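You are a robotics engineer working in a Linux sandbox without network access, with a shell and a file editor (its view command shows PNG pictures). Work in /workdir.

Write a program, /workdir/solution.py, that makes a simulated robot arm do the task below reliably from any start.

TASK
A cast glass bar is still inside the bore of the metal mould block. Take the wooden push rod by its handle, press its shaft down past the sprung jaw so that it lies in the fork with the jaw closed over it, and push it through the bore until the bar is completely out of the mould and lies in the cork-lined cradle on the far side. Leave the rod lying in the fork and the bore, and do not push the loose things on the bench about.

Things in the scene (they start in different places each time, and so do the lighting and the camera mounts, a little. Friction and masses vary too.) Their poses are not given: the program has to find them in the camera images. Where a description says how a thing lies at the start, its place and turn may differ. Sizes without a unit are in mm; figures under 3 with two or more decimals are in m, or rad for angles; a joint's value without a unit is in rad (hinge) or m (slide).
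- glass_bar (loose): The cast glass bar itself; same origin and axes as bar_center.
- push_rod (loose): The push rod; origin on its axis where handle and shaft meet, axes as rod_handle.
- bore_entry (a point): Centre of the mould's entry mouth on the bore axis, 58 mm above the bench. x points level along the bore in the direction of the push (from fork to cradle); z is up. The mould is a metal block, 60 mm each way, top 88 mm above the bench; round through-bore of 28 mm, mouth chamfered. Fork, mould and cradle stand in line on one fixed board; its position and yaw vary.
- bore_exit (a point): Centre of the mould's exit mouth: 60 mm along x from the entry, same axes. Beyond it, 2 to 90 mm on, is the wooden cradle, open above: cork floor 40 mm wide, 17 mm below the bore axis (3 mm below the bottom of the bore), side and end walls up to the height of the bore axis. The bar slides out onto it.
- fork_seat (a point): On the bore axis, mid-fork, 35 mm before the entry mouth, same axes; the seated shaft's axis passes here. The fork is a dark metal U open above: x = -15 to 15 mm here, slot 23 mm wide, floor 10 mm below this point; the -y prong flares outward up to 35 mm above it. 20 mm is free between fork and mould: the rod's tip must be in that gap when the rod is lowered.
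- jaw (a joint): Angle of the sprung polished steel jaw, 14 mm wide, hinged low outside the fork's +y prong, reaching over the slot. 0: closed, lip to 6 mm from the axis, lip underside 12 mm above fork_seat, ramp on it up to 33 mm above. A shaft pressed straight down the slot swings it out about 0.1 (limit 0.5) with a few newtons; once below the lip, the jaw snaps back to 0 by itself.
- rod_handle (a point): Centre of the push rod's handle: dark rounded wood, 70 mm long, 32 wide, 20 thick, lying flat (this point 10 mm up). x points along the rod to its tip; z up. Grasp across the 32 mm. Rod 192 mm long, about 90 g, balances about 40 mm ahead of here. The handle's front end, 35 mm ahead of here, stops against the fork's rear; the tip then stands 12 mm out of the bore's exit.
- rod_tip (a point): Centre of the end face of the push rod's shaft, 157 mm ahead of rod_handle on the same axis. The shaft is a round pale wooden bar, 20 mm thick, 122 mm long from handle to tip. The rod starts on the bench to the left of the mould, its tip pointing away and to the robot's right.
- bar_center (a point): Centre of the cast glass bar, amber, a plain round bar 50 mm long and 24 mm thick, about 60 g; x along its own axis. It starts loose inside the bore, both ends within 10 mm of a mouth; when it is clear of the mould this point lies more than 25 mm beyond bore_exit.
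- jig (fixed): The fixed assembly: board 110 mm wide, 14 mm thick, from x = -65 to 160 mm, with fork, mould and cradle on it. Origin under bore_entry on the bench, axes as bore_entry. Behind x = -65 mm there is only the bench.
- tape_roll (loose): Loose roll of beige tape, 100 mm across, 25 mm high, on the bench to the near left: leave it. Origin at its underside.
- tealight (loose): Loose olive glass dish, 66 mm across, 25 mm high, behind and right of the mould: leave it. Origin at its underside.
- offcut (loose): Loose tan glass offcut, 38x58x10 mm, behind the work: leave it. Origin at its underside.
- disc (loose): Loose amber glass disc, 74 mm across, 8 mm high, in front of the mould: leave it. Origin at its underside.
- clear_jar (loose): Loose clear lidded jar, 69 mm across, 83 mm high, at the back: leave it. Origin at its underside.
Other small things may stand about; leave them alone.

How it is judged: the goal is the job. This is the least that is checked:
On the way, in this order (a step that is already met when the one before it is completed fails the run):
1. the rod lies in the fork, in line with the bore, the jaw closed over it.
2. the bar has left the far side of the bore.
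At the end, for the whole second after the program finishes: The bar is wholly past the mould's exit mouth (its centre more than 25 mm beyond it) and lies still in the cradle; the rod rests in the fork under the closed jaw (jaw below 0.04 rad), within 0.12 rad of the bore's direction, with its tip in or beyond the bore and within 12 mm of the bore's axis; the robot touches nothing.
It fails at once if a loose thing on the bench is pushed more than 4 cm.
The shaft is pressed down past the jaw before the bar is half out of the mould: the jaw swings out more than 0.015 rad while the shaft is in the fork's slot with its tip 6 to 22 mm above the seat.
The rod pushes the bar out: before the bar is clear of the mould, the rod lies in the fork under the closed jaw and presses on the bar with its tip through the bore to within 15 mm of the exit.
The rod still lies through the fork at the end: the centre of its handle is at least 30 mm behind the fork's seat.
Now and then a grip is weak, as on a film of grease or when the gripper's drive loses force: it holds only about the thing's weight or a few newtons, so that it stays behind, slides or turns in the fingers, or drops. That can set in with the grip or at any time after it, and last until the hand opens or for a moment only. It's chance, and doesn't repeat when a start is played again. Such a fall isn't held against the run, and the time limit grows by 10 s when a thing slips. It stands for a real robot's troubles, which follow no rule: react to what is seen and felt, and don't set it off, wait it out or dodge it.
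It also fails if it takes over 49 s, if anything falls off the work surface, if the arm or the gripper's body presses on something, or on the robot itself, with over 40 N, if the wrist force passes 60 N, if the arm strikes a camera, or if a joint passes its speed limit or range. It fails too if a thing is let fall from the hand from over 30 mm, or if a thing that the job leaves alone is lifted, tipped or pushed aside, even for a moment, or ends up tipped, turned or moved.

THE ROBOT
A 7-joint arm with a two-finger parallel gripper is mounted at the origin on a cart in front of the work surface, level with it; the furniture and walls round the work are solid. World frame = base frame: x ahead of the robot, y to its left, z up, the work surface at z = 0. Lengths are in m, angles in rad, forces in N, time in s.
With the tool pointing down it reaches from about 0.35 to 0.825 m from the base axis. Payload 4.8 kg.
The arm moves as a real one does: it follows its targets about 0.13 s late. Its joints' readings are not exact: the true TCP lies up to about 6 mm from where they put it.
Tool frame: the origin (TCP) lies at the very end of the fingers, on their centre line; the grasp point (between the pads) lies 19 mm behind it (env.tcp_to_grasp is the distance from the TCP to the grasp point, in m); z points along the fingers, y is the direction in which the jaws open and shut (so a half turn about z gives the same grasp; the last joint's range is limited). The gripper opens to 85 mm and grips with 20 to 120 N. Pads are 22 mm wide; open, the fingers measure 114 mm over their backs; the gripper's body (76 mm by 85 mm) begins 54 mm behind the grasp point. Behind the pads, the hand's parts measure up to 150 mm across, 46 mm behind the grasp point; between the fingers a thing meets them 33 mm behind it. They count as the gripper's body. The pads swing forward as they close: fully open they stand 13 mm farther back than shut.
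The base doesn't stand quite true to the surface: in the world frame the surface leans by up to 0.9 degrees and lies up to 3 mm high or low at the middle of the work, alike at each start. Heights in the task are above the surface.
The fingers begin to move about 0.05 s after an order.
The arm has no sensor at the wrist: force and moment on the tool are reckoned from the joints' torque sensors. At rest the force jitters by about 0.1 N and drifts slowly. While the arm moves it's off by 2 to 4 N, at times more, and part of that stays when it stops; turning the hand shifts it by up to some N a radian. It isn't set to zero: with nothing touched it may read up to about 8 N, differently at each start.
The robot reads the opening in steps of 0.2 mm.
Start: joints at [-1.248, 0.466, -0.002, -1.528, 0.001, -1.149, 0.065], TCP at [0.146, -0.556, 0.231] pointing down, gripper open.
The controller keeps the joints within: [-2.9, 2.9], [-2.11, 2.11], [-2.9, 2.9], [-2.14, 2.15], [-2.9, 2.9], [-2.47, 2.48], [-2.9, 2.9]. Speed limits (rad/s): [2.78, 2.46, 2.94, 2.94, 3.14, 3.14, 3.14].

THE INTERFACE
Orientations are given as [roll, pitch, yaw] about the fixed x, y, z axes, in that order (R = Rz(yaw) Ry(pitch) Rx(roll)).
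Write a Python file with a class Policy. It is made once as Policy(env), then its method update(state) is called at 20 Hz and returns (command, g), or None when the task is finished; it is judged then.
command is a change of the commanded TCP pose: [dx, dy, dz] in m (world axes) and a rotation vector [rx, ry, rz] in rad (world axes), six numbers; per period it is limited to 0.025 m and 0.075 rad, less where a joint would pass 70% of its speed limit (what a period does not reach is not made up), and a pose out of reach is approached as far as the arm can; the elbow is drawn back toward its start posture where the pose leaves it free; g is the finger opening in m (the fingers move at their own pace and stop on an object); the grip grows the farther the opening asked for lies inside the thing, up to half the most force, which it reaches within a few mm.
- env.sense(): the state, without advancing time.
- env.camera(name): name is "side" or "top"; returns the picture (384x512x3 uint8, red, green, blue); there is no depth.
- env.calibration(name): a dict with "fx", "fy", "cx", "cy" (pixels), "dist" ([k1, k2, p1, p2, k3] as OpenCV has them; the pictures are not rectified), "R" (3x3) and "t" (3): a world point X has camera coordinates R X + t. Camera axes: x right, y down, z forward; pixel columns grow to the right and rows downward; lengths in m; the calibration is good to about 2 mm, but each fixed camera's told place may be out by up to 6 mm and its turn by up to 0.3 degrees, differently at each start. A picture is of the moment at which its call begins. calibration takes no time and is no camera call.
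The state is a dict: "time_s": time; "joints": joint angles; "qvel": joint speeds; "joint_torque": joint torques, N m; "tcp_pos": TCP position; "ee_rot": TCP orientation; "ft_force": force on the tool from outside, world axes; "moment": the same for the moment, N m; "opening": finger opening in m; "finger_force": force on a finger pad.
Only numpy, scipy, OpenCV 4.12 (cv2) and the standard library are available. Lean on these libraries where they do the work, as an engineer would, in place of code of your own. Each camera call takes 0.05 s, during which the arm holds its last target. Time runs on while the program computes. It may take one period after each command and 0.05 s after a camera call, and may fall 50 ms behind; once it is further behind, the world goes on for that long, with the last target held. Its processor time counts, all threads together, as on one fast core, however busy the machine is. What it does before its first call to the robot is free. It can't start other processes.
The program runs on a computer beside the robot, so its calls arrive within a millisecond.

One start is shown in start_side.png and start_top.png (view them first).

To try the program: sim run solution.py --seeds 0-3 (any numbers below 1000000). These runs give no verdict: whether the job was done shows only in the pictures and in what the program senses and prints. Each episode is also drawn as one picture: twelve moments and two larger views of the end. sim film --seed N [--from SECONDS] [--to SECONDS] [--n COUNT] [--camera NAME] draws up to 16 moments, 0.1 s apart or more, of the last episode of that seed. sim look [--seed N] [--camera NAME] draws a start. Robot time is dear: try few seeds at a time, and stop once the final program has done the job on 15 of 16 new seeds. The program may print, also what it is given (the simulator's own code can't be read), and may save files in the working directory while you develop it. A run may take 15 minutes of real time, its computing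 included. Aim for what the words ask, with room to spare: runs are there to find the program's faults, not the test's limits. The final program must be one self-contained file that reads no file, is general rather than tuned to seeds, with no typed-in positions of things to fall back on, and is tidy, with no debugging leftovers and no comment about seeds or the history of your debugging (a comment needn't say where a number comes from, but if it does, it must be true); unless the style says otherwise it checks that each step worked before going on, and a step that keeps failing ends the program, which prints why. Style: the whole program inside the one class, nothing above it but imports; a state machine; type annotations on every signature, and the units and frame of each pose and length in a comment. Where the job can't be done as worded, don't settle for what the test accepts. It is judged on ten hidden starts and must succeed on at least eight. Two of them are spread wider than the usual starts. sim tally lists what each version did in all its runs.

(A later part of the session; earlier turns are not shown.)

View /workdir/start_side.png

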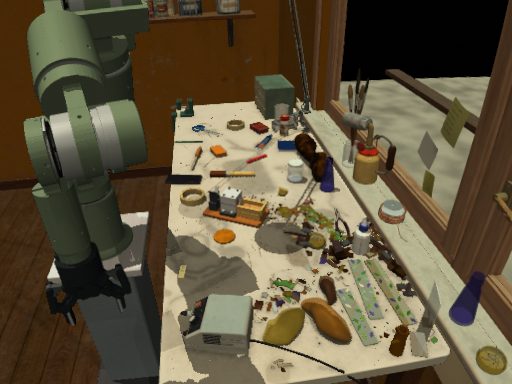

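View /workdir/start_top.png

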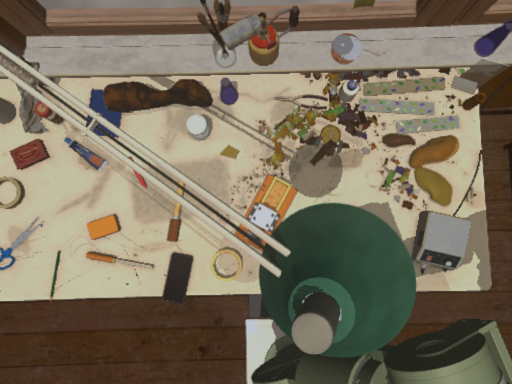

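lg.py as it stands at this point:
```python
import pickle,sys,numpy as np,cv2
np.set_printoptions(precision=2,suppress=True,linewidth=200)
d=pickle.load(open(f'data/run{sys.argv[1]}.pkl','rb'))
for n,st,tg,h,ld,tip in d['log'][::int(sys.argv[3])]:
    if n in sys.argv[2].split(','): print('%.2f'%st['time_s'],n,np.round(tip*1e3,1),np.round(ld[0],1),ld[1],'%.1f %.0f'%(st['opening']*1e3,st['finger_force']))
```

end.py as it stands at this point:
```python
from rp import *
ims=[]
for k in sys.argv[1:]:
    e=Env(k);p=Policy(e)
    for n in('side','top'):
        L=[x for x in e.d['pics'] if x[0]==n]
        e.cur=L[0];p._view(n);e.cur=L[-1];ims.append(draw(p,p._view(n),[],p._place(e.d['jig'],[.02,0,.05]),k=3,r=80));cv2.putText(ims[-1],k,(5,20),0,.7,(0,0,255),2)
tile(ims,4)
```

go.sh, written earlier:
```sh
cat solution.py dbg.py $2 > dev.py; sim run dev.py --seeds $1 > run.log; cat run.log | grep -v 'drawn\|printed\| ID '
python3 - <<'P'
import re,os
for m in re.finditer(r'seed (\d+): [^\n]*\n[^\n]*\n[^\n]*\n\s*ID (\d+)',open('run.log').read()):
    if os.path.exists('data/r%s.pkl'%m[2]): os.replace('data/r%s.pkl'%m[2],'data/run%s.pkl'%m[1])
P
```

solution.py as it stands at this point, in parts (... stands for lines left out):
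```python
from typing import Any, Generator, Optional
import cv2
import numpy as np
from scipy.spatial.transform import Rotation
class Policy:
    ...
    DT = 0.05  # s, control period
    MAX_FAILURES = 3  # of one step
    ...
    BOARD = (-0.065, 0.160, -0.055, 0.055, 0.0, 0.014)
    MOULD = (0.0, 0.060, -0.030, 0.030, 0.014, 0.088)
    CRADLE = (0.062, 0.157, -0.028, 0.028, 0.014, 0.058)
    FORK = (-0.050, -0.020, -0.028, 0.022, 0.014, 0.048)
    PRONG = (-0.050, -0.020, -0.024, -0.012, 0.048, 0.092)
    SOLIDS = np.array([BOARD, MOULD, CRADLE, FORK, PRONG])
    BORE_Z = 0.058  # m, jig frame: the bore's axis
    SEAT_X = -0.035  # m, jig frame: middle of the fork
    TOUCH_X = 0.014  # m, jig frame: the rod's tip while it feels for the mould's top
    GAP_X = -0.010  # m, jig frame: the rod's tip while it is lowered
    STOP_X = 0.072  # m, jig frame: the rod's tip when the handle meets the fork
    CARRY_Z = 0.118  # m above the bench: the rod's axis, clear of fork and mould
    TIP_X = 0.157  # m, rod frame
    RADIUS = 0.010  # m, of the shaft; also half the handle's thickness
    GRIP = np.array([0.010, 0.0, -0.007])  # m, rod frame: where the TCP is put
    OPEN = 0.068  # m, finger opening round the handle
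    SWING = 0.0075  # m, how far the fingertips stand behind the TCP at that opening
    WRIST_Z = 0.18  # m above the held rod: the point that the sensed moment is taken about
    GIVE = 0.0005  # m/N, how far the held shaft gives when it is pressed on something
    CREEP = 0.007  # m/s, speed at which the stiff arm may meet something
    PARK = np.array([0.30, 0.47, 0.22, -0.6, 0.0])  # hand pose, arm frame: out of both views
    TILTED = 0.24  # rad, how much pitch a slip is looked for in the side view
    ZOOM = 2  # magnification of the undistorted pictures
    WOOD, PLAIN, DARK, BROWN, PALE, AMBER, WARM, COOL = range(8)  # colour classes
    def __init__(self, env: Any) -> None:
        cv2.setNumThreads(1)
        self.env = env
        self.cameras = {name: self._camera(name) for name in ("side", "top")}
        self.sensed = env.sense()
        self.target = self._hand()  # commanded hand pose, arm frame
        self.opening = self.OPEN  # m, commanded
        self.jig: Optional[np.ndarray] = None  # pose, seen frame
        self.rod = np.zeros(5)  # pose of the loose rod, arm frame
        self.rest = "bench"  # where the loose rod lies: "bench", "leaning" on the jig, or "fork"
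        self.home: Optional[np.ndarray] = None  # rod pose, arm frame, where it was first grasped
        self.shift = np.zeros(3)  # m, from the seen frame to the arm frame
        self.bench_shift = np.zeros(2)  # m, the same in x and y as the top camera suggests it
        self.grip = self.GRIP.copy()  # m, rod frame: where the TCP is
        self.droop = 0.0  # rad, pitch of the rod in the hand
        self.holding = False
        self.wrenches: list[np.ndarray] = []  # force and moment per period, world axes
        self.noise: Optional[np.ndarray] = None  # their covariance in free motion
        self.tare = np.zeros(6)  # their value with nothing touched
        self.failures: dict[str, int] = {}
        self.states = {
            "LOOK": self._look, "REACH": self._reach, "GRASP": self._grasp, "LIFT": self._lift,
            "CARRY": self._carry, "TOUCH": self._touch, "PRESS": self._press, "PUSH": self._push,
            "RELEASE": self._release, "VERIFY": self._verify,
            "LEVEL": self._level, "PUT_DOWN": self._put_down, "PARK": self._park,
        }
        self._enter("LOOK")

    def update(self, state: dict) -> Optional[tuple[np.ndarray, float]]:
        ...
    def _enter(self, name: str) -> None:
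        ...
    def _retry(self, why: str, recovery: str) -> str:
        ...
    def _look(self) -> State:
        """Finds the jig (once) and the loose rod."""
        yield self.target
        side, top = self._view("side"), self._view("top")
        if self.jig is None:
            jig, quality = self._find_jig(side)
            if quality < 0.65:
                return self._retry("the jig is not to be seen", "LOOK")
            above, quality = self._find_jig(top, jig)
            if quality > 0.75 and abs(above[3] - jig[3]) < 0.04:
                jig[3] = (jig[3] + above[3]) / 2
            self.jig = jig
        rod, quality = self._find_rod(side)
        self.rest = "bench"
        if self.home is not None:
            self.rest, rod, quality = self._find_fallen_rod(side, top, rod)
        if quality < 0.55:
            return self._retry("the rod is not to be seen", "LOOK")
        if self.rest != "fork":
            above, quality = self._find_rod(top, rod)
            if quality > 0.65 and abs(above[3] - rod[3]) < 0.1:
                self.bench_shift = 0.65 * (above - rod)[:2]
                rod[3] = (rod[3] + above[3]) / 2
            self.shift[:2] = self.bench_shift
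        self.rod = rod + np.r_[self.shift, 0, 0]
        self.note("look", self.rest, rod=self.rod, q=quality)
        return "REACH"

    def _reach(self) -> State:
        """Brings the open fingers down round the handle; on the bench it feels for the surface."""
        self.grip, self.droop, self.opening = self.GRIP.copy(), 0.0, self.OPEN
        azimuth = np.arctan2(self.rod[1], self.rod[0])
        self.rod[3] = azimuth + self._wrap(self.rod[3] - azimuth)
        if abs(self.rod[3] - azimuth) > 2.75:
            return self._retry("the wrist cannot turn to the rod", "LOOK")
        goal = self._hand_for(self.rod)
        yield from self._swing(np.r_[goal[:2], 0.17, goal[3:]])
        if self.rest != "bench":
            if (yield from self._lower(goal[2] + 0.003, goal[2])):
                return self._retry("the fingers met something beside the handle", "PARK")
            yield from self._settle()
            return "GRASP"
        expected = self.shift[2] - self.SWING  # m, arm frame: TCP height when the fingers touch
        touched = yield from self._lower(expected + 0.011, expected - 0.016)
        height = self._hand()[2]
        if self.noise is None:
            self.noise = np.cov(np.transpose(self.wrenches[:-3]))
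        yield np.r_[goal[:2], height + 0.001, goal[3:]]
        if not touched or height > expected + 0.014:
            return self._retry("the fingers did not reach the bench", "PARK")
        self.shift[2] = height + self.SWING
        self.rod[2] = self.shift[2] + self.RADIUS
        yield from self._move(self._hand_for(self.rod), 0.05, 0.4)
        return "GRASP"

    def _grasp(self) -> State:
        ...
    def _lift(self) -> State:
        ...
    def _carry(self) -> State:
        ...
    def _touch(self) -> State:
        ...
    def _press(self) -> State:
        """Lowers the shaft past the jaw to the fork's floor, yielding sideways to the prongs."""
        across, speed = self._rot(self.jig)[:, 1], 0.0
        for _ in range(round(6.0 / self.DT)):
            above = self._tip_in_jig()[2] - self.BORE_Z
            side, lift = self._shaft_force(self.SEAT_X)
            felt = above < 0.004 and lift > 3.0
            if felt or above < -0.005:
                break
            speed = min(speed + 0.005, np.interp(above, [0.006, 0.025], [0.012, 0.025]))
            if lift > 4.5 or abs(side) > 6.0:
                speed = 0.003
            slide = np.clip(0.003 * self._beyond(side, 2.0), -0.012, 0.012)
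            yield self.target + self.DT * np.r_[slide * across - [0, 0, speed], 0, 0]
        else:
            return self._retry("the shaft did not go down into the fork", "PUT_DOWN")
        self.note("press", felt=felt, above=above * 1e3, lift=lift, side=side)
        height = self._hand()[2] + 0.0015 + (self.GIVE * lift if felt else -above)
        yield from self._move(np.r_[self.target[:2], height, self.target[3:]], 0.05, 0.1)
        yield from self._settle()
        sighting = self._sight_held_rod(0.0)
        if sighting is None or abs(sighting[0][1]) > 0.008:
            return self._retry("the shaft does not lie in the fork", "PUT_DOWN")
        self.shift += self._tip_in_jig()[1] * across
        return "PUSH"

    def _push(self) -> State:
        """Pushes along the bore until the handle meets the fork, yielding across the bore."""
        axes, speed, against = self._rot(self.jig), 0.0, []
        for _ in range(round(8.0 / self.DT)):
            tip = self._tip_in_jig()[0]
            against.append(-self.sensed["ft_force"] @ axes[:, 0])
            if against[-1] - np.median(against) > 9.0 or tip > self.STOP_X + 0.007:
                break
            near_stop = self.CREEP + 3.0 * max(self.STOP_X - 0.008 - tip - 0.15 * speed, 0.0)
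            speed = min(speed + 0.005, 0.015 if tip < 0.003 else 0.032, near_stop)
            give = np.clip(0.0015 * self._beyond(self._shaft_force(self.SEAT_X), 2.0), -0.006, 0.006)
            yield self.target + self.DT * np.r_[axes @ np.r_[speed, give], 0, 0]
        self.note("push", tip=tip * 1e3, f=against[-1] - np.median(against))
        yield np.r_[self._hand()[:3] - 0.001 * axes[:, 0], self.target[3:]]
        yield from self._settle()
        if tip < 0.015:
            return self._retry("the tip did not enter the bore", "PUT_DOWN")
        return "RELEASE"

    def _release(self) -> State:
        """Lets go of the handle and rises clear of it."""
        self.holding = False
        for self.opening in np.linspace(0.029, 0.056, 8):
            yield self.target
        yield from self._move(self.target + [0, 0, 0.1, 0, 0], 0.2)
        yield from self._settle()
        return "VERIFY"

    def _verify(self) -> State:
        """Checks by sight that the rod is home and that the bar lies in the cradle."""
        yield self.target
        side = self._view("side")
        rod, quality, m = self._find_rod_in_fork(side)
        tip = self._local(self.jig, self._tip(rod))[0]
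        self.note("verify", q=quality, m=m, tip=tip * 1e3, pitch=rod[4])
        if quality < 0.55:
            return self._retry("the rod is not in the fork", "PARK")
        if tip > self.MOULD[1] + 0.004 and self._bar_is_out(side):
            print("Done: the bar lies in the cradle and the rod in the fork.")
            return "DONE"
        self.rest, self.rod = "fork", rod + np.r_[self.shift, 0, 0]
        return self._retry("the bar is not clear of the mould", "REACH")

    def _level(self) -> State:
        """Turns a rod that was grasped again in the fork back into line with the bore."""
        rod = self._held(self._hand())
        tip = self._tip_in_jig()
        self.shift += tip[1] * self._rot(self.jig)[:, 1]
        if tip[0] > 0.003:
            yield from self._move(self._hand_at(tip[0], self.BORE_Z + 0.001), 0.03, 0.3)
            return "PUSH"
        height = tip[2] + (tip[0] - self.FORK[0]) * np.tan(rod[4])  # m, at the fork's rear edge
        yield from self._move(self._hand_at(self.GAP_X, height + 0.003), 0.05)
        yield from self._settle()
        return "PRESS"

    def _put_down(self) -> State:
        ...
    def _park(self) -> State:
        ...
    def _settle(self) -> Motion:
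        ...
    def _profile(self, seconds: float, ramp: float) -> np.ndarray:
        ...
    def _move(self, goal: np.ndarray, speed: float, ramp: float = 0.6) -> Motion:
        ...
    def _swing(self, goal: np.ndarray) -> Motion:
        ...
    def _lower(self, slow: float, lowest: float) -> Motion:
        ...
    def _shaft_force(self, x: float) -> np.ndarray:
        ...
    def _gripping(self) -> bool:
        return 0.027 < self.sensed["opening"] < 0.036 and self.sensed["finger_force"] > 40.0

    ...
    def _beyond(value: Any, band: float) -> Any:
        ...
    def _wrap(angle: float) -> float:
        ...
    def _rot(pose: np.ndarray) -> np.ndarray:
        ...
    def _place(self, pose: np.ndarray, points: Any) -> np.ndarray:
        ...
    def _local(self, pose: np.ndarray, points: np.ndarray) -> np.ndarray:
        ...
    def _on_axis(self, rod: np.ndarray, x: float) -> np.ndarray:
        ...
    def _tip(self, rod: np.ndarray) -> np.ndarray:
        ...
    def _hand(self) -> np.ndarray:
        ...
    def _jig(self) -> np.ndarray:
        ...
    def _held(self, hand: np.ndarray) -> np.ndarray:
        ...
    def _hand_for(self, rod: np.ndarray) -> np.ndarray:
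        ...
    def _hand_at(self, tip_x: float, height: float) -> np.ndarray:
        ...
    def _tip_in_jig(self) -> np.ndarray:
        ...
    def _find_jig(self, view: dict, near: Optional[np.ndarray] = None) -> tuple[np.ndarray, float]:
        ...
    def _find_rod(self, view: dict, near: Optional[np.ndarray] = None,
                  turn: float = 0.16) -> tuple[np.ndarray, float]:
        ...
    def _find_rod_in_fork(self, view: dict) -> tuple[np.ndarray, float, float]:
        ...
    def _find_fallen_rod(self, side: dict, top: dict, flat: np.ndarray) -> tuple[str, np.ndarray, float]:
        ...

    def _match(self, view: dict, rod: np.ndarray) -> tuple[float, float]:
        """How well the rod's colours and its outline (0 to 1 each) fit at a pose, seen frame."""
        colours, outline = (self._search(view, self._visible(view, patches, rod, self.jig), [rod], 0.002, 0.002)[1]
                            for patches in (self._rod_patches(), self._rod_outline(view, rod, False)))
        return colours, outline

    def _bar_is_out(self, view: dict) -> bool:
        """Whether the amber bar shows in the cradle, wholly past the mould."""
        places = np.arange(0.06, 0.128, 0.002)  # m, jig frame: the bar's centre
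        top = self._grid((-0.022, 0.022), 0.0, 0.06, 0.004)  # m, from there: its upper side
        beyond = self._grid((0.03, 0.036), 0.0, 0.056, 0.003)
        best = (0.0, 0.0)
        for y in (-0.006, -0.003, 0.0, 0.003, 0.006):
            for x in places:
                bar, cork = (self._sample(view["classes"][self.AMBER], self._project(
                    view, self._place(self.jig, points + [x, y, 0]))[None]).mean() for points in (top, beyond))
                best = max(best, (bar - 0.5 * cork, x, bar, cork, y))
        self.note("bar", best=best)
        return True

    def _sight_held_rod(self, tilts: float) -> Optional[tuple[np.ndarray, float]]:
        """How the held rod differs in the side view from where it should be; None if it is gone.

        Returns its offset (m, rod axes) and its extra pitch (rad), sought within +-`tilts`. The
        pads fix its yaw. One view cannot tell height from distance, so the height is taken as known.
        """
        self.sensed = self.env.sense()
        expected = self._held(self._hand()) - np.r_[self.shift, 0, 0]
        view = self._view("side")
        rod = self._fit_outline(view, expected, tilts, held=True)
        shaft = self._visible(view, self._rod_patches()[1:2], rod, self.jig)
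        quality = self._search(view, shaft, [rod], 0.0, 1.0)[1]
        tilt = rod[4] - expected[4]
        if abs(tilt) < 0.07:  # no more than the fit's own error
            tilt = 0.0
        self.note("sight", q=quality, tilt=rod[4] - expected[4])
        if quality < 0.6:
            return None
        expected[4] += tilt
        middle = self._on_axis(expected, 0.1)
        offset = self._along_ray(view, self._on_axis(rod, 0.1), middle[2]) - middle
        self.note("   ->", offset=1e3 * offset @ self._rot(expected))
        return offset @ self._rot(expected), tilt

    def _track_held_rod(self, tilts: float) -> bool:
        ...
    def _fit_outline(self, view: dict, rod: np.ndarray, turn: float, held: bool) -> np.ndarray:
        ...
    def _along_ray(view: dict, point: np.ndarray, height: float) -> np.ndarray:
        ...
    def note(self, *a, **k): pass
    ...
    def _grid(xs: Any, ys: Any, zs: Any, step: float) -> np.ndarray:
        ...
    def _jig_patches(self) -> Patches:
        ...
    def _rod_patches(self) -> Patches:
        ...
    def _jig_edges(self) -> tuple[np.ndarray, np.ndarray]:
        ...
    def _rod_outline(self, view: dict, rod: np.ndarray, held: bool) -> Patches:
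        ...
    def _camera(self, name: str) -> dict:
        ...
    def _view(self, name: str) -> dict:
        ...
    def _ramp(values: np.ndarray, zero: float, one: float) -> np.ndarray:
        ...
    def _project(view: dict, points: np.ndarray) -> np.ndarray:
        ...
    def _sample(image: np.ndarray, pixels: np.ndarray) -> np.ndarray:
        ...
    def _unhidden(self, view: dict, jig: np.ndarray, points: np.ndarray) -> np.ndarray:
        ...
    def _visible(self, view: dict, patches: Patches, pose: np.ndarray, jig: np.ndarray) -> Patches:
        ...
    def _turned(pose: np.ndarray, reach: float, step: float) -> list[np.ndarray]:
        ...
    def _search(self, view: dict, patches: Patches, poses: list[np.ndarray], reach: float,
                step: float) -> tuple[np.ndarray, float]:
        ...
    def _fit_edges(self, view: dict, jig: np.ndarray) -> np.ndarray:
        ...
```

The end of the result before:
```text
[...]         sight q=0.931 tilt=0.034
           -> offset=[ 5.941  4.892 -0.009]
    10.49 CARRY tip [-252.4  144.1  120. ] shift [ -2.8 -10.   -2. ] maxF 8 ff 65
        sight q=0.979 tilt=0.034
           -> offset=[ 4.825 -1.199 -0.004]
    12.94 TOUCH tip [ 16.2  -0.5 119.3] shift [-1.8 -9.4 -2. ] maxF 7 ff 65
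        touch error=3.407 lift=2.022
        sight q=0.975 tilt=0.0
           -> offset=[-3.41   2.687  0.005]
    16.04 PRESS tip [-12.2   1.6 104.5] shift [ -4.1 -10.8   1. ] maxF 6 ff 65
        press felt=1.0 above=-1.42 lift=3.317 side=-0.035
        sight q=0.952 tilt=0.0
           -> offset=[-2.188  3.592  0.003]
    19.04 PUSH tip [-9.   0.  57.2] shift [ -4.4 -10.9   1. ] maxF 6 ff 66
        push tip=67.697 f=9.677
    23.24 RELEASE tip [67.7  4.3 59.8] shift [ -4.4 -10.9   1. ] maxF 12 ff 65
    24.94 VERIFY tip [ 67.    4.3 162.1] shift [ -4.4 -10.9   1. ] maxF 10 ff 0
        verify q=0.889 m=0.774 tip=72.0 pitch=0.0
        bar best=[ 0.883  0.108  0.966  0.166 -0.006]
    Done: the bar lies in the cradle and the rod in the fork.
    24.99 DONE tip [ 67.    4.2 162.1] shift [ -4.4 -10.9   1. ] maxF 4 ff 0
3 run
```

```bash
cd /workdir; python3 lg.py 2 GRASP,LIFT 1 | head -36; python3 lg.py 2 TOUCH,PRESS,PUSH,RELEASE 3; echo; python3 lg.py 1 PUSH,RELEASE 3; python3 end.py 0 1 2
```

View /workdir/z.png

```text
8.54 GRASP [-257.7  140.     9.1] [ 1.  -1.6 -5. ] [0. 0.] 68.1 0
8.59 GRASP [-257.8  140.6   10.7] [ 1.3 -0.7 -5.2] [-0.    0.08] 62.7 0
8.64 GRASP [-257.9  141.    11.6] [ 2.2 -1.3 -3.5] [-0.03  0.05] 56.9 0
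8.69 GRASP [-257.8  141.    12. ] [ 1.4 -1.1 -3.7] [-0.04  0.1 ] 50.7 0
8.74 GRASP [-257.8  140.8   12. ] [ 1.5 -0.8 -4.4] [-0.05  0.14] 44.7 0
8.79 GRASP [-257.8  140.7   12. ] [ 2.3 -0.9 -4.5] [-0.01  0.07] 40.2 0
8.84 GRASP [-257.8  140.6   12.1] [ 2.1 -0.6 -4. ] [0.02 0.03] 38.1 0
8.89 GRASP [-257.8  140.6   12.1] [ 2.1 -0.3 -4.2] [-0.01  0.08] 36.2 0
8.94 GRASP [-257.8  140.6   12.2] [ 2.1  0.2 -4.8] [-0.01  0.04] 34.0 0
8.99 GRASP [-257.8  140.8   12.3] [ 1.5 -1.8  3.3] [0.03 0.01] 32.5 19
9.04 GRASP [-257.7  141.    12.6] [ 0.8 -4.   8.8] [-0.27  0.83] 31.2 51
9.09 GRASP [-257.7  141.    12.7] [ 1.8 -1.5  0.5] [-0.27  1.1 ] 30.8 57
9.14 GRASP [-257.7  141.1   12.7] [ 3.2  2.3 -3.4] [-0.3   0.93] 30.2 66
9.19 GRASP [-257.7  141.    12.7] [ 2.3 -1.2 -2.5] [1.09 0.33] 30.2 67
9.24 GRASP [-257.7  140.9   12.7] [ 2.3 -1.1 -3.9] [0.05 0.27] 30.4 66
9.29 GRASP [-257.8  140.8   12.7] [ 2.3 -1.4 -4.8] [0.03 0.13] 30.8 43
9.34 LIFT [-257.8  140.7   10.1] [ 2.  -1.2 -4.7] [ 0.   -0.06] 31.0 41
9.39 LIFT [-257.8  140.8   10.1] [ 1.5 -1.4 -4.5] [-0.02  0.02] 31.0 40
9.44 LIFT [-257.8  140.7   10.1] [ 1.7 -1.6 -4.2] [-0.04  0.04] 31.0 40
9.49 LIFT [-257.7  140.3   10.1] [ 1.4 -1.8 -4.1] [-0.01  0.03] 31.0 40
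9.54 LIFT [-257.5  139.3   10.3] [ 1.3 -2.5 -4.2] [-0.02  0.03] 31.0 40
9.59 LIFT [-257.2  138.    10.6] [-0.1 -0.2 -4.1] [-0.05  0.01] 31.0 40
9.64 LIFT [-256.9  136.7   12. ] [ 1.4  1.2 -4.3] [-0.16  0.2 ] 31.0 40
9.69 LIFT [-256.6  135.5   15.4] [ 1.  -0.6 -6.7] [-0.14  0.06] 31.0 39
9.74 LIFT [-256.4  134.9   21.5] [ 0.9  0.  -7.8] [-0.09 -0.11] 30.2 65
9.79 LIFT [-256.3  135.    30.6] [ 0.4 -1.1 -7.1] [-0.09 -0.25] 30.2 65
9.84 LIFT [-256.4  135.8   42.1] [ 1.3 -1.2 -6. ] [-0.15 -0.12] 30.2 65
9.89 LIFT [-256.5  137.    55.2] [ 1.6 -1.8 -6.8] [-0.08 -0.14] 30.2 65
9.94 LIFT [-256.6  138.4   68.9] [-0.   0.3 -6.2] [ 0.   -0.27] 30.2 65
9.99 LIFT [-256.6  139.7   82.1] [ 0.1 -0.5 -3.7] [-0.14  0.02] 30.2 65
10.04 LIFT [-256.7  140.8   94.1] [ 0.5 -0.3 -4.8] [-0.06  0.15] 30.2 65
10.09 LIFT [-256.7  141.6  104.3] [ 2.3  1.  -5.2] [-0.    0.06] 30.2 65
10.14 LIFT [-256.7  142.2  112.2] [ 0.1 -0.7 -5.1] [ 0.01 -0.1 ] 30.2 65
10.19 LIFT [-256.8  142.3  117.4] [ 1.7 -0.3 -4.4] [-0.06  0.09] 30.2 65
10.24 LIFT [-257.4  142.1  120.1] [ 2.1 -1.6 -5. ] [-0.04  0.01] 30.2 65
10.29 LIFT [-258.   141.5  120.6] [ 1.2 -0.2 -5.5] [ 0.01 -0.09] 30.2 65
13.09 TOUCH [ 14.2   0.6 119.4] [ 1.7 -0.3 -4.5] [ 0.36 -1.06] 30.2 65
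13.24 TOUCH [ 14.6   1.3 118.7] [ 1.1 -1.6 -4. ] [-0.05  0.01] 30.2 65
13.39 TOUCH [ 14.7   0.8 115.2] [ 1.4 -1.6 -3.6] [ 0.02 -0.05] 30.2 65
13.54 TOUCH [ 14.4  -0.9 111.2] [-0.5 -1.5 -3.6] [-0.3   0.65] 30.2 65
13.69 TOUCH [ 14.4  -0.5 109. ] [ 1.1  2.2 -4.7] [ 0.03 -0.01] 30.2 65
13.84 TOUCH [ 14.4  -0.1 107.3] [ 2.7  1.1 -4.8] [ 0.22 -0.68] 30.2 65
13.99 TOUCH [ 14.4  -0.1 105.1] [-0.2 -0.  -5.3] [ 0.17 -0.44] 30.2 65
14.14 TOUCH [ 14.4  -0.2 102.6] [ 0.6  1.  -2.2] [-0.05  0.04] 30.2 65
14.29 TOUCH [ 14.4  -0.1 100.4] [-1.1 -0.3 -1.8] [0.1  1.81] 30.2 66
14.44 TOUCH [14.5 -0.3 96.1] [-0.5  0.7  0.2] [0.59 4.32] 30.2 66
14.59 TOUCH [14.4 -1.4 96.4] [-0.5  2.4  0.1] [1.06 3.7 ] 30.2 66
14.74 TOUCH [13.7 -3.6 99.5] [ 0.7  0.4 -5.9] [0.49 1.06] 30.2 65
14.89 TOUCH [ 13.5  -3.3 103.1] [ 1.1 -0.1 -4.4] [ 0.27 -0.62] 30.2 65
15.04 TOUCH [ 11.6  -1.6 104.5] [-0.4 -0.7 -4.1] [-0.04  0.1 ] 30.2 65
15.19 TOUCH [  3.9   0.3 105. ] [ 0.9 -1.  -4.3] [-0.18  0.29] 30.2 65
15.34 TOUCH [ -5.3   3.6 106.8] [ 0.9  1.  -3.9] [ 0.29 -0.5 ] 30.2 65
15.49 TOUCH [ -9.9   2.2 106.6] [-0.7  0.3 -1.4] [-0.    0.34] 30.2 65
15.64 TOUCH [ -9.7   0.4 105.9] [-0.3 -0.4 -3.5] [-0.26  0.57] 30.2 65
15.84 TOUCH [-12.8   3.2 105.9] [-1.2 -0.5 -4. ] [-0.12  0.26] 30.2 65
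15.99 TOUCH [-12.4   2.2 104.9] [ 0.2 -0.2 -1.4] [-0.11  0.46] 30.2 65
16.14 PRESS [-11.8   1.  104. ] [-0.3 -0.4 -3.4] [-0.34  0.76] 30.2 65
16.29 PRESS [-10.6   1.5 103.6] [ 1.7  0.5 -4.1] [ 0.09 -0.25] 30.2 65
16.44 PRESS [-9.9  1.  99.7] [-0.3  2.  -4. ] [ 0.29 -0.5 ] 30.2 65
16.59 PRESS [-9.7 -0.6 94.1] [-1.  -0.7 -3.5] [-0.27  0.61] 30.2 65
16.74 PRESS [-9.6 -0.5 90.2] [ 1.5 -1.8 -4.4] [ 0.04 -0.23] 30.2 65
16.89 PRESS [-9.6 -0.2 87. ] [ 1.  -1.5 -3.2] [-0.07  0.05] 30.2 65
17.04 PRESS [-9.6 -0.  83.5] [ 0.8 -1.4 -5.3] [ 0.31 -0.73] 30.2 65
17.19 PRESS [-9.5  0.1 79.7] [-0.1  0.6 -3.2] [0.78 0.46] 30.2 65
17.34 PRESS [-9.4  0.6 76.2] [-0.8  3.2 -1. ] [3.25 1.98] 30.2 66
17.49 PRESS [-9.5  0.4 72.9] [ 2.1  2.2 -5.4] [ 3.56 -0.68] 30.2 65
17.64 PRESS [-9.5  0.3 69.8] [ 1.  -0.1 -4.3] [0.72 0.22] 30.2 65
17.79 PRESS [-9.5  0.8 67.4] [-0.3 -1.8 -3.2] [-0.53  0.14] 30.2 65
17.94 PRESS [-9.5  0.4 65. ] [ 0.8 -0.9 -4.6] [ 0.16 -0.03] 30.2 65
18.09 PRESS [-9.5  0.8 63.2] [ 0.4 -0.2 -2.3] [-0.15  0.27] 30.2 65
18.24 PRESS [-9.6  0.9 61.4] [-0.2  1.4 -1.2] [-0.46  1.25] 30.2 65
18.39 PRESS [-9.6  0.9 59.5] [-0.9  0.3 -2. ] [-0.22  0.66] 30.2 65
18.54 PRESS [-9.6  1.  57.7] [-0.4 -0.4 -1.8] [-0.14  1.91] 30.2 65
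18.69 PRESS [-9.6  1.1 56. ] [ 0.9 -0.1  1.6] [-0.04  3.32] 30.2 66
18.84 PRESS [-9.6  1.  55.5] [-0.6  0.6  1.1] [0.52 4.81] 30.2 66
18.99 PRESS [-9.1 -0.3 56.5] [-2.7  4.6 -0.5] [1.83 3.77] 30.2 66
19.19 PUSH [-8.8 -0.1 59.1] [-0.6  5.4 -5.3] [4.9  0.43] 30.2 65
19.34 PUSH [-8.8 -0.1 59.5] [ 0.5  6.4 -4.7] [5.07 0.52] 30.2 65
19.49 PUSH [-7.5 -0.3 59.6] [-1.6  8.5 -5.5] [ 8.22 -2.33] 30.2 65
19.64 PUSH [-5.   0.3 60.4] [-2.   1.5 -4.7] [ 4.48 -0.93] 30.2 65
19.79 PUSH [-2.   1.9 61.7] [-0.3  0.  -4.2] [ 0.16 -0.6 ] 30.2 65
19.94 PUSH [ 1.   3.4 61.7] [-0.6  1.6 -5.2] [ 0.23 -0.6 ] 30.2 65
20.09 PUSH [ 3.4  3.1 60.4] [-0.2 -1.8 -5.6] [ 0.35 -0.98] 30.2 65
20.24 PUSH [ 6.   3.1 60.1] [-0.7 -0.3 -5.7] [ 0.22 -0.65] 30.2 65
20.39 PUSH [10.2  3.4 60.6] [-0.4 -0.3 -5.1] [ 0.15 -0.63] 30.2 65
20.54 PUSH [14.9  3.5 60.6] [ 1.  -0.8 -5.6] [ 0.15 -0.45] 30.2 65
20.69 PUSH [18.9  3.7 60.1] [ 0.3 -0.5 -5.5] [-0.13 -0.41] 30.2 65
20.84 PUSH [23.4  3.7 59.9] [-0.5 -1.7 -4.7] [ 0.01 -0.67] 30.2 65
20.99 PUSH [28.   3.7 59.9] [-1.6 -0.4 -5.2] [-0.44 -0.21] 30.2 65
21.14 PUSH [33.3  3.9 60.2] [-0.4 -1.2 -3.8] [-0.53 -0.99] 30.2 65
21.29 PUSH [38.1  4.  60.2] [-1.2 -1.  -5.2] [-0.7  -0.81] 30.2 65
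21.44 PUSH [43.   4.1 60.2] [-0.6 -1.2 -4.9] [-0.72 -1.33] 30.2 65
21.59 PUSH [47.8  4.1 60.3] [-0.4 -0.9 -5.5] [-0.92 -0.77] 30.2 65
21.74 PUSH [52.7  4.2 60.3] [-1.4 -1.1 -4.8] [-1.05 -0.  ] 30.2 65
21.89 PUSH [57.3  4.2 60.3] [ 1.9 -0.8 -5.4] [-0.23 -1.81] 30.2 65
22.04 PUSH [60.6  4.2 60.3] [ 0.7 -1.6 -5.9] [-0.09 -1.41] 30.2 65
22.19 PUSH [62.6  4.2 60.3] [-2.4  0.1 -4.3] [-0.32 -0.54] 30.2 65
22.34 PUSH [63.9  4.2 60.4] [-0.6 -0.2 -4.6] [-0.48 -0.27] 30.2 65
22.49 PUSH [64.9  4.2 60.4] [ 0.6 -2.4 -5.2] [-0.37 -1.38] 30.2 65
22.64 PUSH [66.   4.2 60.3] [ 0.6 -2.2 -5.7] [-0.11 -2.16] 30.2 65
22.79 PUSH [67.1  4.2 60.3] [-0.2 -1.6 -4.4] [-0.67 -0.68] 30.2 65
22.94 PUSH [67.6  4.2 60.1] [-7.1 -0.8 -2.8] [ 1.31 -5.01] 30.2 65
23.09 PUSH [67.7  4.3 59.8] [-9.9 -1.9 -1.8] [ 1.27 -6.38] 30.2 65
23.24 PUSH [67.7  4.3 59.8] [-9.8 -2.1 -1.8] [ 0.28 -5.45] 30.2 65
23.39 RELEASE [67.9  4.3 59.9] [ 0.8 -1.6 -1.3] [ 0.34 -5.38] 32.7 0
23.54 RELEASE [67.8  4.3 59.9] [ 0.7 -1.6 -1.1] [-0.64  2.54] 44.1 0
23.69 RELEASE [67.8  4.1 59.9] [ 0.2 -1.7 -1.5] [-0.44  2.11] 55.6 0
23.84 RELEASE [67.8  4.  59.9] [ 0.7 -1.8 -1.6] [-0.48  2.29] 56.1 0
23.99 RELEASE [66.3  1.7 62.6] [-0.1  0.9 -4.9] [0.02 0.46] 56.1 0
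24.14 RELEASE [65.4  0.4 78.4] [ 1.2  1.7 -4. ] [-0.05  0.06] 56.1 0
24.29 RELEASE [ 66.6   3.4 107.3] [ 0.2 -1.6 -3.1] [0.32 0.16] 56.1 0
24.44 RELEASE [ 66.8   4.9 135.8] [ 1.2  1.5 -5. ] [0.35 0.08] 56.1 0
24.59 RELEASE [ 67.2   5.9 156.1] [ 0.5  0.6 -3.3] [-0.28  2.15] 56.1 0
24.74 RELEASE [ 67.2   5.4 162. ] [ 0.5 -1.4 -4.2] [0.33 0.45] 56.1 0
24.89 RELEASE [ 67.    4.4 162.1] [ 2.  -0.6 -2.9] [0.06 0.69] 56.1 0

18.44 PUSH [-10.9   0.1  59.9] [-0.4  1.9 -1.6] [2.96 4.13] 30.4 59
18.59 PUSH [-10.6  -0.7  60.6] [ 0.3  6.6 -3.2] [ 6.18 -1.26] 30.4 59
18.74 PUSH [-10.6  -0.4  60.8] [ 1.6  4.2 -3.8] [ 6.85 -0.17] 30.4 59
18.89 PUSH [-8.4  1.4 62.1] [ 0.8 -1.4 -1.6] [0.23 0.06] 30.4 59
19.04 PUSH [-3.3  2.9 63.5] [ 2.1 -0.5 -2.9] [-0.17  0.91] 30.4 59
19.19 PUSH [-0.1  1.8 62.5] [ 0.6  0.3 -1. ] [-0.04  0.72] 30.4 59
19.34 PUSH [ 2.6  1.  61.9] [ 2.   1.7 -2.4] [ 0.32 -1.08] 30.4 59
19.49 PUSH [ 4.9  1.6 62.1] [ 1.8 -1.1 -1.4] [-0.02 -0.37] 30.4 59
19.64 PUSH [ 7.9  2.7 62.2] [-0.9  0.1 -2.1] [ 0.04 -0.14] 30.4 59
19.79 PUSH [12.7  2.8 62.2] [ 1.5 -1.1 -1.9] [ 0.05 -0.65] 30.4 59
19.94 PUSH [17.5  2.6 61.8] [ 1.5  0.2 -0.6] [ 0.1  -0.36] 30.4 59
20.09 PUSH [22.2  2.6 61.8] [ 0.2 -0.2 -3.5] [ 0.17 -0.52] 30.4 59
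20.24 PUSH [27.   2.8 61.9] [-0.1 -1.  -2.9] [-0.01  0.96] 30.4 59
20.39 PUSH [31.8  2.9 62. ] [ 1.   1.9 -2.5] [ 0.46 -1.73] 30.4 59
20.54 PUSH [36.6  2.8 61.9] [2.7 0.3 0.1] [-0.04 -0.24] 30.4 59
20.69 PUSH [41.4  2.8 61.9] [ 0.4 -2.3  0.5] [-0.5   1.75] 30.4 59
20.84 PUSH [46.1  2.8 61.9] [ 1.  -0.6 -3.1] [-0.29  0.97] 30.4 59
20.99 PUSH [51.   2.8 62. ] [ 1.6  0.9 -1.6] [-0.11 -0.43] 30.4 60
21.14 PUSH [55.7  2.8 62. ] [ 1.2 -1.  -4.1] [-0.7  0.6] 30.4 60
21.29 PUSH [59.6  2.7 61.9] [-0.4  1.2 -2. ] [-0.53 -0.42] 30.4 60
21.44 PUSH [62.   2.7 61.9] [ 0.2 -0.9 -1.5] [-0.66  0.67] 30.4 60
21.59 PUSH [63.5  2.8 62. ] [ 1.6 -0.  -1. ] [-1.01  0.28] 30.4 60
21.74 PUSH [64.6  2.8 62.1] [-0.4 -1.  -1.4] [-1.51  0.67] 30.4 60
21.89 PUSH [65.7  2.8 62. ] [-0.5 -1.2 -0.7] [-1.47  0.5 ] 30.4 60
22.04 PUSH [66.7  2.8 62. ] [-0.  -1.8 -2.3] [-1.61 -0.88] 30.4 60
22.19 PUSH [67.8  2.8 62. ] [-0.4 -1.7 -1.9] [-1.76 -0.39] 30.4 60
22.34 PUSH [68.9  2.8 62. ] [ 0.1 -1.5 -1.1] [-2.02  0.8 ] 30.4 60
22.49 PUSH [69.9  2.8 62. ] [ 0.1 -1.8 -0.5] [-2.11  0.64] 30.4 60
22.64 PUSH [71.   2.8 62. ] [-1.4 -1.3 -0.4] [-2.17  1.42] 30.4 60
22.79 PUSH [71.7  2.8 61.8] [-5.   0.4  1. ] [-1.68  2.74] 30.4 60
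22.94 PUSH [71.8  2.7 61.5] [-9.8  2.3  1.5] [-1.51  6.98] 30.4 60
23.09 PUSH [71.8  2.8 61.6] [-10.9   1.8   0.4] [-1.18  6.03] 30.4 60
23.24 RELEASE [71.8  2.8 61.6] [-10.8   1.8   0.4] [-1.32  5.96] 30.4 60
23.39 RELEASE [72.   2.8 61.6] [ 0.1  0.6 -0.7] [-0.99  0.37] 36.4 0
23.54 RELEASE [72.   2.6 61.6] [-0.2  1.2 -0.2] [0.18 0.96] 47.9 0
23.69 RELEASE [72.6  2.8 61.9] [ 1.8  1.2 -1.4] [0.11 0.88] 56.1 0
23.84 RELEASE [72.6  3.8 62.9] [ 3.5 -0.2 -0.5] [0.14 0.4 ] 56.1 0
23.99 RELEASE [70.2  2.6 69.6] [ 0.3  1.8 -2.5] [ 0.46 -1.7 ] 56.1 0
24.14 RELEASE [66.5 -3.1 87.3] [-0.2 -0.1 -0.9] [ 0.19 -1.16] 56.1 0
24.29 RELEASE [ 67.4  -1.7 115.6] [ 1.3  1.2 -1.4] [-0.08  1.82] 56.1 0
24.44 RELEASE [ 68.6   0.1 142.5] [ 0.4  0.2 -0.6] [ 0.39 -1.15] 56.1 0
24.59 RELEASE [ 69.7   1.5 159.3] [ 2.3  0.5 -0.9] [0.06 0.17] 56.1 0
24.74 RELEASE [ 70.7   2.4 163.5] [ 0.7  0.2 -1. ] [0.31 0.38] 56.1 0
24.89 RELEASE [ 70.7   2.  163.4] [ 1.9  0.1 -0.7] [0.12 0.91] 56.1 0
```

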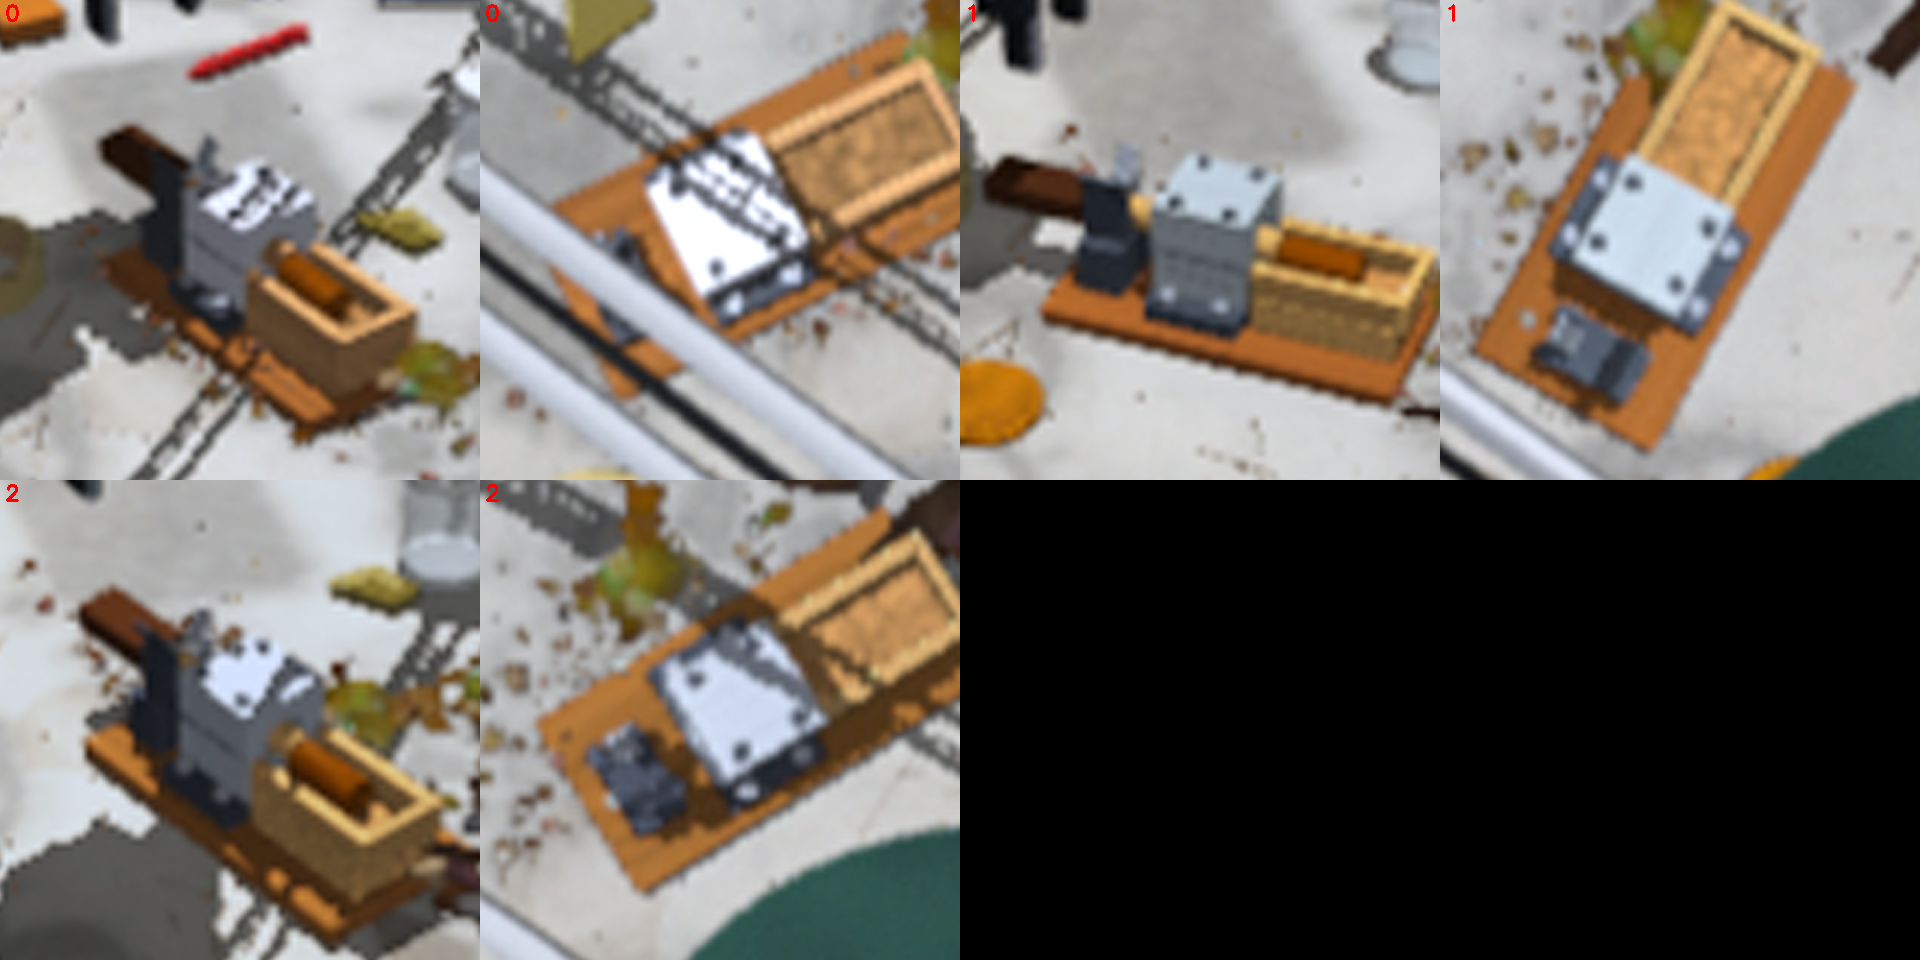

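```bash
cd /workdir; python3 - <<'E'
s=open('solution.py').read()
def rep(a,b,new):
    global s
    i=s.index(a);j=s.index(b,i);s=s[:i]+new+s[j:]
def sub(a,b):
    global s
    assert a in s,a
    s=s.replace(a,b)
rep("    def _bar_is_out","    def _sight_held_rod",'''    def _amber_in_cradle(self, view: dict) -> float:
        """The most amber (0 to 1) that the top of a bar lying in the cradle would cover."""
        bar = self._grid((0.08, 0.124), 0.0, 0.06, 0.004)  # m, jig frame
        return self._search(view, [(bar, self.AMBER, 1.0)], [self.jig], 0.008, 0.002)[1]

''')
sub("self._bar_is_out(side)","self._amber_in_cradle(side) > self.empty_cradle + 0.15")
sub("pitch=rod[4])","pitch=rod[4], amber=self._amber_in_cradle(side), empty=self.empty_cradle)")
sub("            self.jig = jig\n","            self.jig = jig\n            self.empty_cradle = self._amber_in_cradle(side)\n")
sub("        self.holding = False\n        self.wrenches","        self.holding = False\n        self.empty_cradle = 0.0  # how amber the cradle looks without the bar\n        self.wrenches")
sub('"finger_force"] > 40.0','"finger_force"] > 12.0')
rep("        height = self._hand()[2] + 0.0015","        yield from self._move(np.r_[self.target[:2], height",'''        if felt:
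            self.shift[2] += above + self.GIVE * lift
        height = self._hand_at(self.GAP_X, self.BORE_Z)[2]
''')
sub('''        axes, speed, against = self._rot(self.jig), 0.0, []
''','''        axes, speed, against, seated = self._rot(self.jig), 0.0, [], self.target[2]
''')
sub('''            give = np.clip(0.0015 * self._beyond(self._shaft_force(self.SEAT_X), 2.0), -0.006, 0.006)
''','''            give = np.clip(0.001 * self._beyond(self._shaft_force(self.SEAT_X), 2.5), -0.005, 0.005)
            give[1] -= 1.5 * (self.target[2] - seated)  # m/s: back down to the fork's floor
''')
sub("self.BORE_Z + 0.001), 0.03","self.BORE_Z), 0.03")
sub('''        azimuth = np.arctan2(self.rod[1]''','''        if self.rest == "fork":
            self.grip[0] = 0.0  # keeps the fingers well behind the fork
        azimuth = np.arctan2(self.rod[1]''')
open('solution.py','w').write(s)
E
cat > short.sh <<'E'
bash go.sh "$@" | grep -v 'LOOK $\|sight q' | sed 's/(forces smoothed.*limit)//' | cut -c1-150
E
bash short.sh 6-11
```

```text
seed 6: stopped at 12.33 s: the program stopped with an error, or used up its computing time (12.33 s, 0.53 s of it while the program computed)
  peaks : {'wrist_N': 20.21, 'joint_speed': 0.23}
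    Traceback (most recent call last):
      File "/workdir/dev.py", line 801, in update
        r=super().update(st)
      File "/workdir/dev.py", line 94, in update
        target = next(self.steps)
      File "/workdir/dev.py", line 136, in _look
        self.rest, rod, quality = self._find_fallen_rod(side, top, rod)
                                  ~~~~~~~~~~~~~~~~~~~~~^^^^^^^^^^^^^^^^
      File "/workdir/dev.py", line 528, in _find_fallen_rod
        for f, sc in zip(found, scores): self.note("  cand", f[0], rod=f[1], q=f[2], m=f[3], s=sc)
                                         ~~~~~~~~~^^^^^^^^^^^^^^^^^^^^^^^^^^^^^^^^^^^^^^^^^^^^^^^^
    TypeError: Policy.note() got multiple values for argument 's'
        look bench rod=[ 0.461  0.465  0.01  -0.719  0.   ] q=0.849
    0.05 REACH tip [ 378.2 -678.9  237.4] shift [-4.6 -7.   0. ] maxF 3 ff 0
    8.58 GRASP tip [-181.5  303.6    7.5] shift [-4.6 -7.  -1.9] maxF 26 ff 0
    9.38 LIFT tip [-181.5  305.    10.2] shift [-4.6 -7.  -1.9] maxF 10 ff 14
    LIFT: the rod left the hand; going on with PARK.
    9.98 PARK tip [-180.8  301.1   54.6] shift [-4.6 -7.  -1.9] maxF 6 ff 0
    12.18 LOOK tip [-302.   200.2  228.7] shift [-4.6 -7.  -1.9] maxF 7 ff 0
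seed 7: ran (28.06 s, 0.61 s of it while the program computed)
  peaks : {'wrist_N': 16.69, 'joint_speed': 0.22}
        look bench rod=[ 0.509  0.469  0.01  -0.775  0.   ] q=0.841
    0.05 REACH tip [ 347.2 -786.3  237.4] shift [ 4.  -1.9  0. ] maxF 2 ff 0
    8.70 GRASP tip [-267.8  178.     7.3] shift [ 4.  -1.9 -2.3] maxF 20 ff 0
    9.50 LIFT tip [-267.8  179.5   10.2] shift [ 4.  -1.9 -2.3] maxF 10 ff 59
           -> offset=[-0.183  2.194  0.   ]
    10.70 CARRY tip [-270.   180.8  120.1] shift [ 2.4 -3.5 -2.3] maxF 7 ff 59
           -> offset=[ 3.741 -0.554 -0.004]
    13.20 TOUCH tip [ 17.6  -2.  119.1] shift [ 2.9 -3.2 -2.3] maxF 3 ff 59
        touch error=-4.421 lift=2.496
           -> offset=[ 3.652 -3.672 -0.003]
    16.90 PRESS tip [ -8.1  -2.7 105. ] shift [ 5.9 -1.  -5.3] maxF 5 ff 59
        press felt=1.0 above=-1.421 lift=3.015 side=-0.623
           -> offset=[-2.511  5.302  0.003]
    19.85 PUSH tip [-9.7 -0.  55.5] shift [ 6.  -1.  -5.2] maxF 6 ff 60
        push tip=72.312 f=9.854
    24.85 RELEASE tip [72.3  0.7 57.9] shift [ 6.  -1.  -5.2] maxF 12 ff 59
    26.55 VERIFY tip [ 71.3   0.4 160.2] shift [ 6.  -1.  -5.2] maxF 9 ff 0
        verify q=0.695 m=0.591 tip=68.0 pitch=0.0 amber=0.626 empty=0.077
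    Done: the bar lies in the cradle and the rod in the fork.
    26.60 DONE tip [ 71.3   0.3 160.2] shift [ 6.  -1.  -5.2] maxF 2 ff 0
seed 8: ran (26.23 s, 0.63 s of it while the program computed)
  peaks : {'wrist_N': 24.1, 'joint_speed': 0.26}
        look bench rod=[ 0.429  0.38   0.01  -0.776  0.   ] q=0.883
    0.05 REACH tip [ 224.3 -859.1  237.4] shift [-1.2  5.7  0. ] maxF 3 ff 0
    8.07 GRASP tip [-60.3 132.8   8.2] shift [-1.2  5.7 -2. ] maxF 32 ff 0
    8.88 LIFT tip [-60.  134.5  10.2] shift [-1.2  5.7 -2. ] maxF 28 ff 62
           -> offset=[ 2.025 -1.638 -0.003]
    10.07 CARRY tip [-58.5 130.9 119.3] shift [-0.   6.9 -2. ] maxF 24 ff 59
           -> offset=[-1.731  0.838  0.003]
    11.93 TOUCH tip [ 14.4  -0.5 119.6] shift [-0.5  6.2 -2. ] maxF 4 ff 59
        touch error=-1.424 lift=2.761
           -> offset=[ 1.119 -2.032 -0.002]
    15.38 PRESS tip [ -9.3  -1.1 104.9] shift [ 0.7  7.8 -3.4] maxF 7 ff 59
        press felt=1.0 above=-0.858 lift=3.519 side=-0.25
           -> offset=[ 0.251  3.038 -0.   ]
    18.27 PUSH tip [-9.7 -0.  55.2] shift [ 0.5  7.6 -2.5] maxF 9 ff 60
        push tip=70.776 f=10.342
    23.02 RELEASE tip [70.8  1.7 58.2] shift [ 0.5  7.6 -2.5] maxF 13 ff 60
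    24.73 VERIFY tip [ 69.9   1.1 160.4] shift [ 0.5  7.6 -2.5] maxF 10 ff 0
        verify q=0.82 m=0.711 tip=72.0 pitch=0.0 amber=0.885 empty=0.164
    Done: the bar lies in the cradle and the rod in the fork.
    24.77 DONE tip [ 69.9   0.9 160.1] shift [ 0.5  7.6 -2.5] maxF 3 ff 0
seed 9: ran (27.31 s, 0.51 s of it while the program computed)
  peaks : {'wrist_N': 20.91, 'joint_speed': 0.25}
        look bench rod=[ 0.427  0.418  0.01  -0.866  0.   ] q=0.972
    0.05 REACH tip [ 144.6 -870.5  237.4] shift [10.1 -3.7  0. ] maxF 1 ff 0
    8.09 GRASP tip [-173.3  134.4    8.2] shift [10.1 -3.7 -1.6] maxF 24 ff 0
    8.89 LIFT tip [-173.   136.1   10.2] shift [10.1 -3.7 -1.6] maxF 18 ff 60
           -> offset=[ 2.645  2.188 -0.003]
    10.09 CARRY tip [-170.1  136.1  119.5] shift [ 8.4 -5.1 -1.6] maxF 18 ff 58
           -> offset=[ 4.033 -0.594 -0.002]
    12.29 TOUCH tip [ 16.5  -1.3 118.9] shift [ 8.7 -4.6 -1.6] maxF 6 ff 58
        touch error=-9.912 lift=2.274
           -> offset=[ 1.785  0.951 -0.004]
    16.44 PRESS tip [ -8.6   0.6 105.3] shift [ 8.2 -5.4 -4.6] maxF 5 ff 60
        press felt=1.0 above=-1.485 lift=3.68 side=0.422
           -> offset=[-0.66   4.743 -0.001]
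    19.44 PUSH tip [-10.8   0.   54.8] shift [ 9.  -4.3 -4.3] maxF 6 ff 6
        push tip=70.383 f=11.464
    24.09 RELEASE tip [70.4  1.3 58.8] shift [ 9.  -4.3 -4.3] maxF 21 ff 66
    25.79 VERIFY tip [ 69.3   1.  160.9] shift [ 9.  -4.3 -4.3] maxF 19 ff 0
        verify q=0.877 m=0.72 tip=72.0 pitch=0.0 amber=0.915 empty=0.183
    Done: the bar lies in the cradle and the rod in the fork.
    25.84 DONE tip [ 69.3   1.  160.9] shift [ 9.  -4.3 -4.3] maxF 3 ff 0
seed 10: ran (27.47 s, 0.72 s of it while the program computed)
  peaks : {'wrist_N': 18.51, 'joint_speed': 0.23}
        look bench rod=[ 0.576  0.392  0.01  -1.321  0.   ] q=0.71
    0.05 REACH tip [ 444.3 -739.3  237.4] shift [ 1.7 -7.1  0. ] maxF 5 ff 0
    8.69 GRASP tip [-126.   120.3    5.6] shift [ 1.7 -7.1 -3.3] maxF 24 ff 0
    9.49 LIFT tip [-125.9  121.9   10.1] shift [ 1.7 -7.1 -3.3] maxF 17 ff 59
           -> offset=[ 2.71   1.356 -0.004]
    10.69 CARRY tip [-123.9  122.1  120.2] shift [ 0.4 -7.5 -3.3] maxF 6 ff 59
           -> offset=[ 2.482  0.808 -0.002]
    12.74 TOUCH tip [ 15.3   1.1 120.1] shift [-0.3 -7.9 -3.3] maxF 9 ff 59
        touch error=-3.686 lift=2.215
           -> offset=[ 4.625 -3.926 -0.007]
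    16.39 PRESS tip [ -8.8  -3.4 104.7] shift [ 3.  -5.8 -6.3] maxF 8 ff 59
        press felt=1.0 above=-1.414 lift=3.713 side=-0.088
           -> offset=[-4.497  5.844  0.008]
    19.34 PUSH tip [-9.4 -0.  55.4] shift [ 2.1 -6.4 -5.8] maxF 10 ff 59
        push tip=72.39 f=9.793
    24.24 RELEASE tip [72.4 -0.6 58.7] shift [ 2.1 -6.4 -5.8] maxF 20 ff 60
    25.94 VERIFY tip [ 71.7  -0.8 160.8] shift [ 2.1 -6.4 -5.8] maxF 18 ff 0
        verify q=0.615 m=0.558 tip=72.0 pitch=0.0 amber=0.863 empty=0.193
    Done: the bar lies in the cradle and the rod in the fork.
    25.99 DONE tip [ 71.8  -0.8 160.8] shift [ 2.1 -6.4 -5.8] maxF 5 ff 0
seed 11: ran (25.68 s, 0.38 s of it while the program computed)
  peaks : {'wrist_N': 23.24, 'joint_speed': 0.27}
        look bench rod=[ 0.498  0.294  0.01  -1.203  0.   ] q=0.719
    0.05 REACH tip [ 508.  -532.3  237.4] shift [-4.5 -5.5  0. ] maxF 4 ff 0
    7.72 GRASP tip [-86.  173.9   8.1] shift [-4.5 -5.5 -3. ] maxF 28 ff 0
    8.53 LIFT tip [-86.2 175.3  10.1] shift [-4.5 -5.5 -3. ] maxF 18 ff 62
           -> offset=[ 0.452 -0.496 -0.001]
    9.72 CARRY tip [-85.6 173.4 119.4] shift [-4.  -5.4 -3. ] maxF 19 ff 59
           -> offset=[ 2.329 -0.475 -0.003]
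    11.72 TOUCH tip [ 15.4   0.3 119.1] shift [-3.6 -5.1 -3. ] maxF 6 ff 59
        touch error=-0.947 lift=2.234
           -> offset=[ 0.719 -1.026 -0.002]
    15.07 PRESS tip [ -8.8   1.2 105.9] shift [-2.7 -4.7 -4. ] maxF 5 ff 59
        press felt=1.0 above=-1.384 lift=3.332 side=-2.12
           -> offset=[-2.163  2.626  0.007]
    18.02 PUSH tip [-8.9  0.  56. ] shift [-3.4 -5.  -3.7] maxF 7 ff 60
        push tip=68.632 f=11.255
    22.48 RELEASE tip [68.7 -0.1 58.6] shift [-3.4 -5.  -3.7] maxF 18 ff 60
    24.18 VERIFY tip [ 67.8  -0.2 160.2] shift [-3.4 -5.  -3.7] maxF 15 ff 0
        verify q=0.909 m=0.812 tip=68.0 pitch=0.0 amber=0.791 empty=0.156
    Done: the bar lies in the cradle and the rod in the fork.
    24.23 DONE tip [ 67.8  -0.4 159.9] shift [-3.4 -5.  -3.7] maxF 3 ff 0
6 run
```

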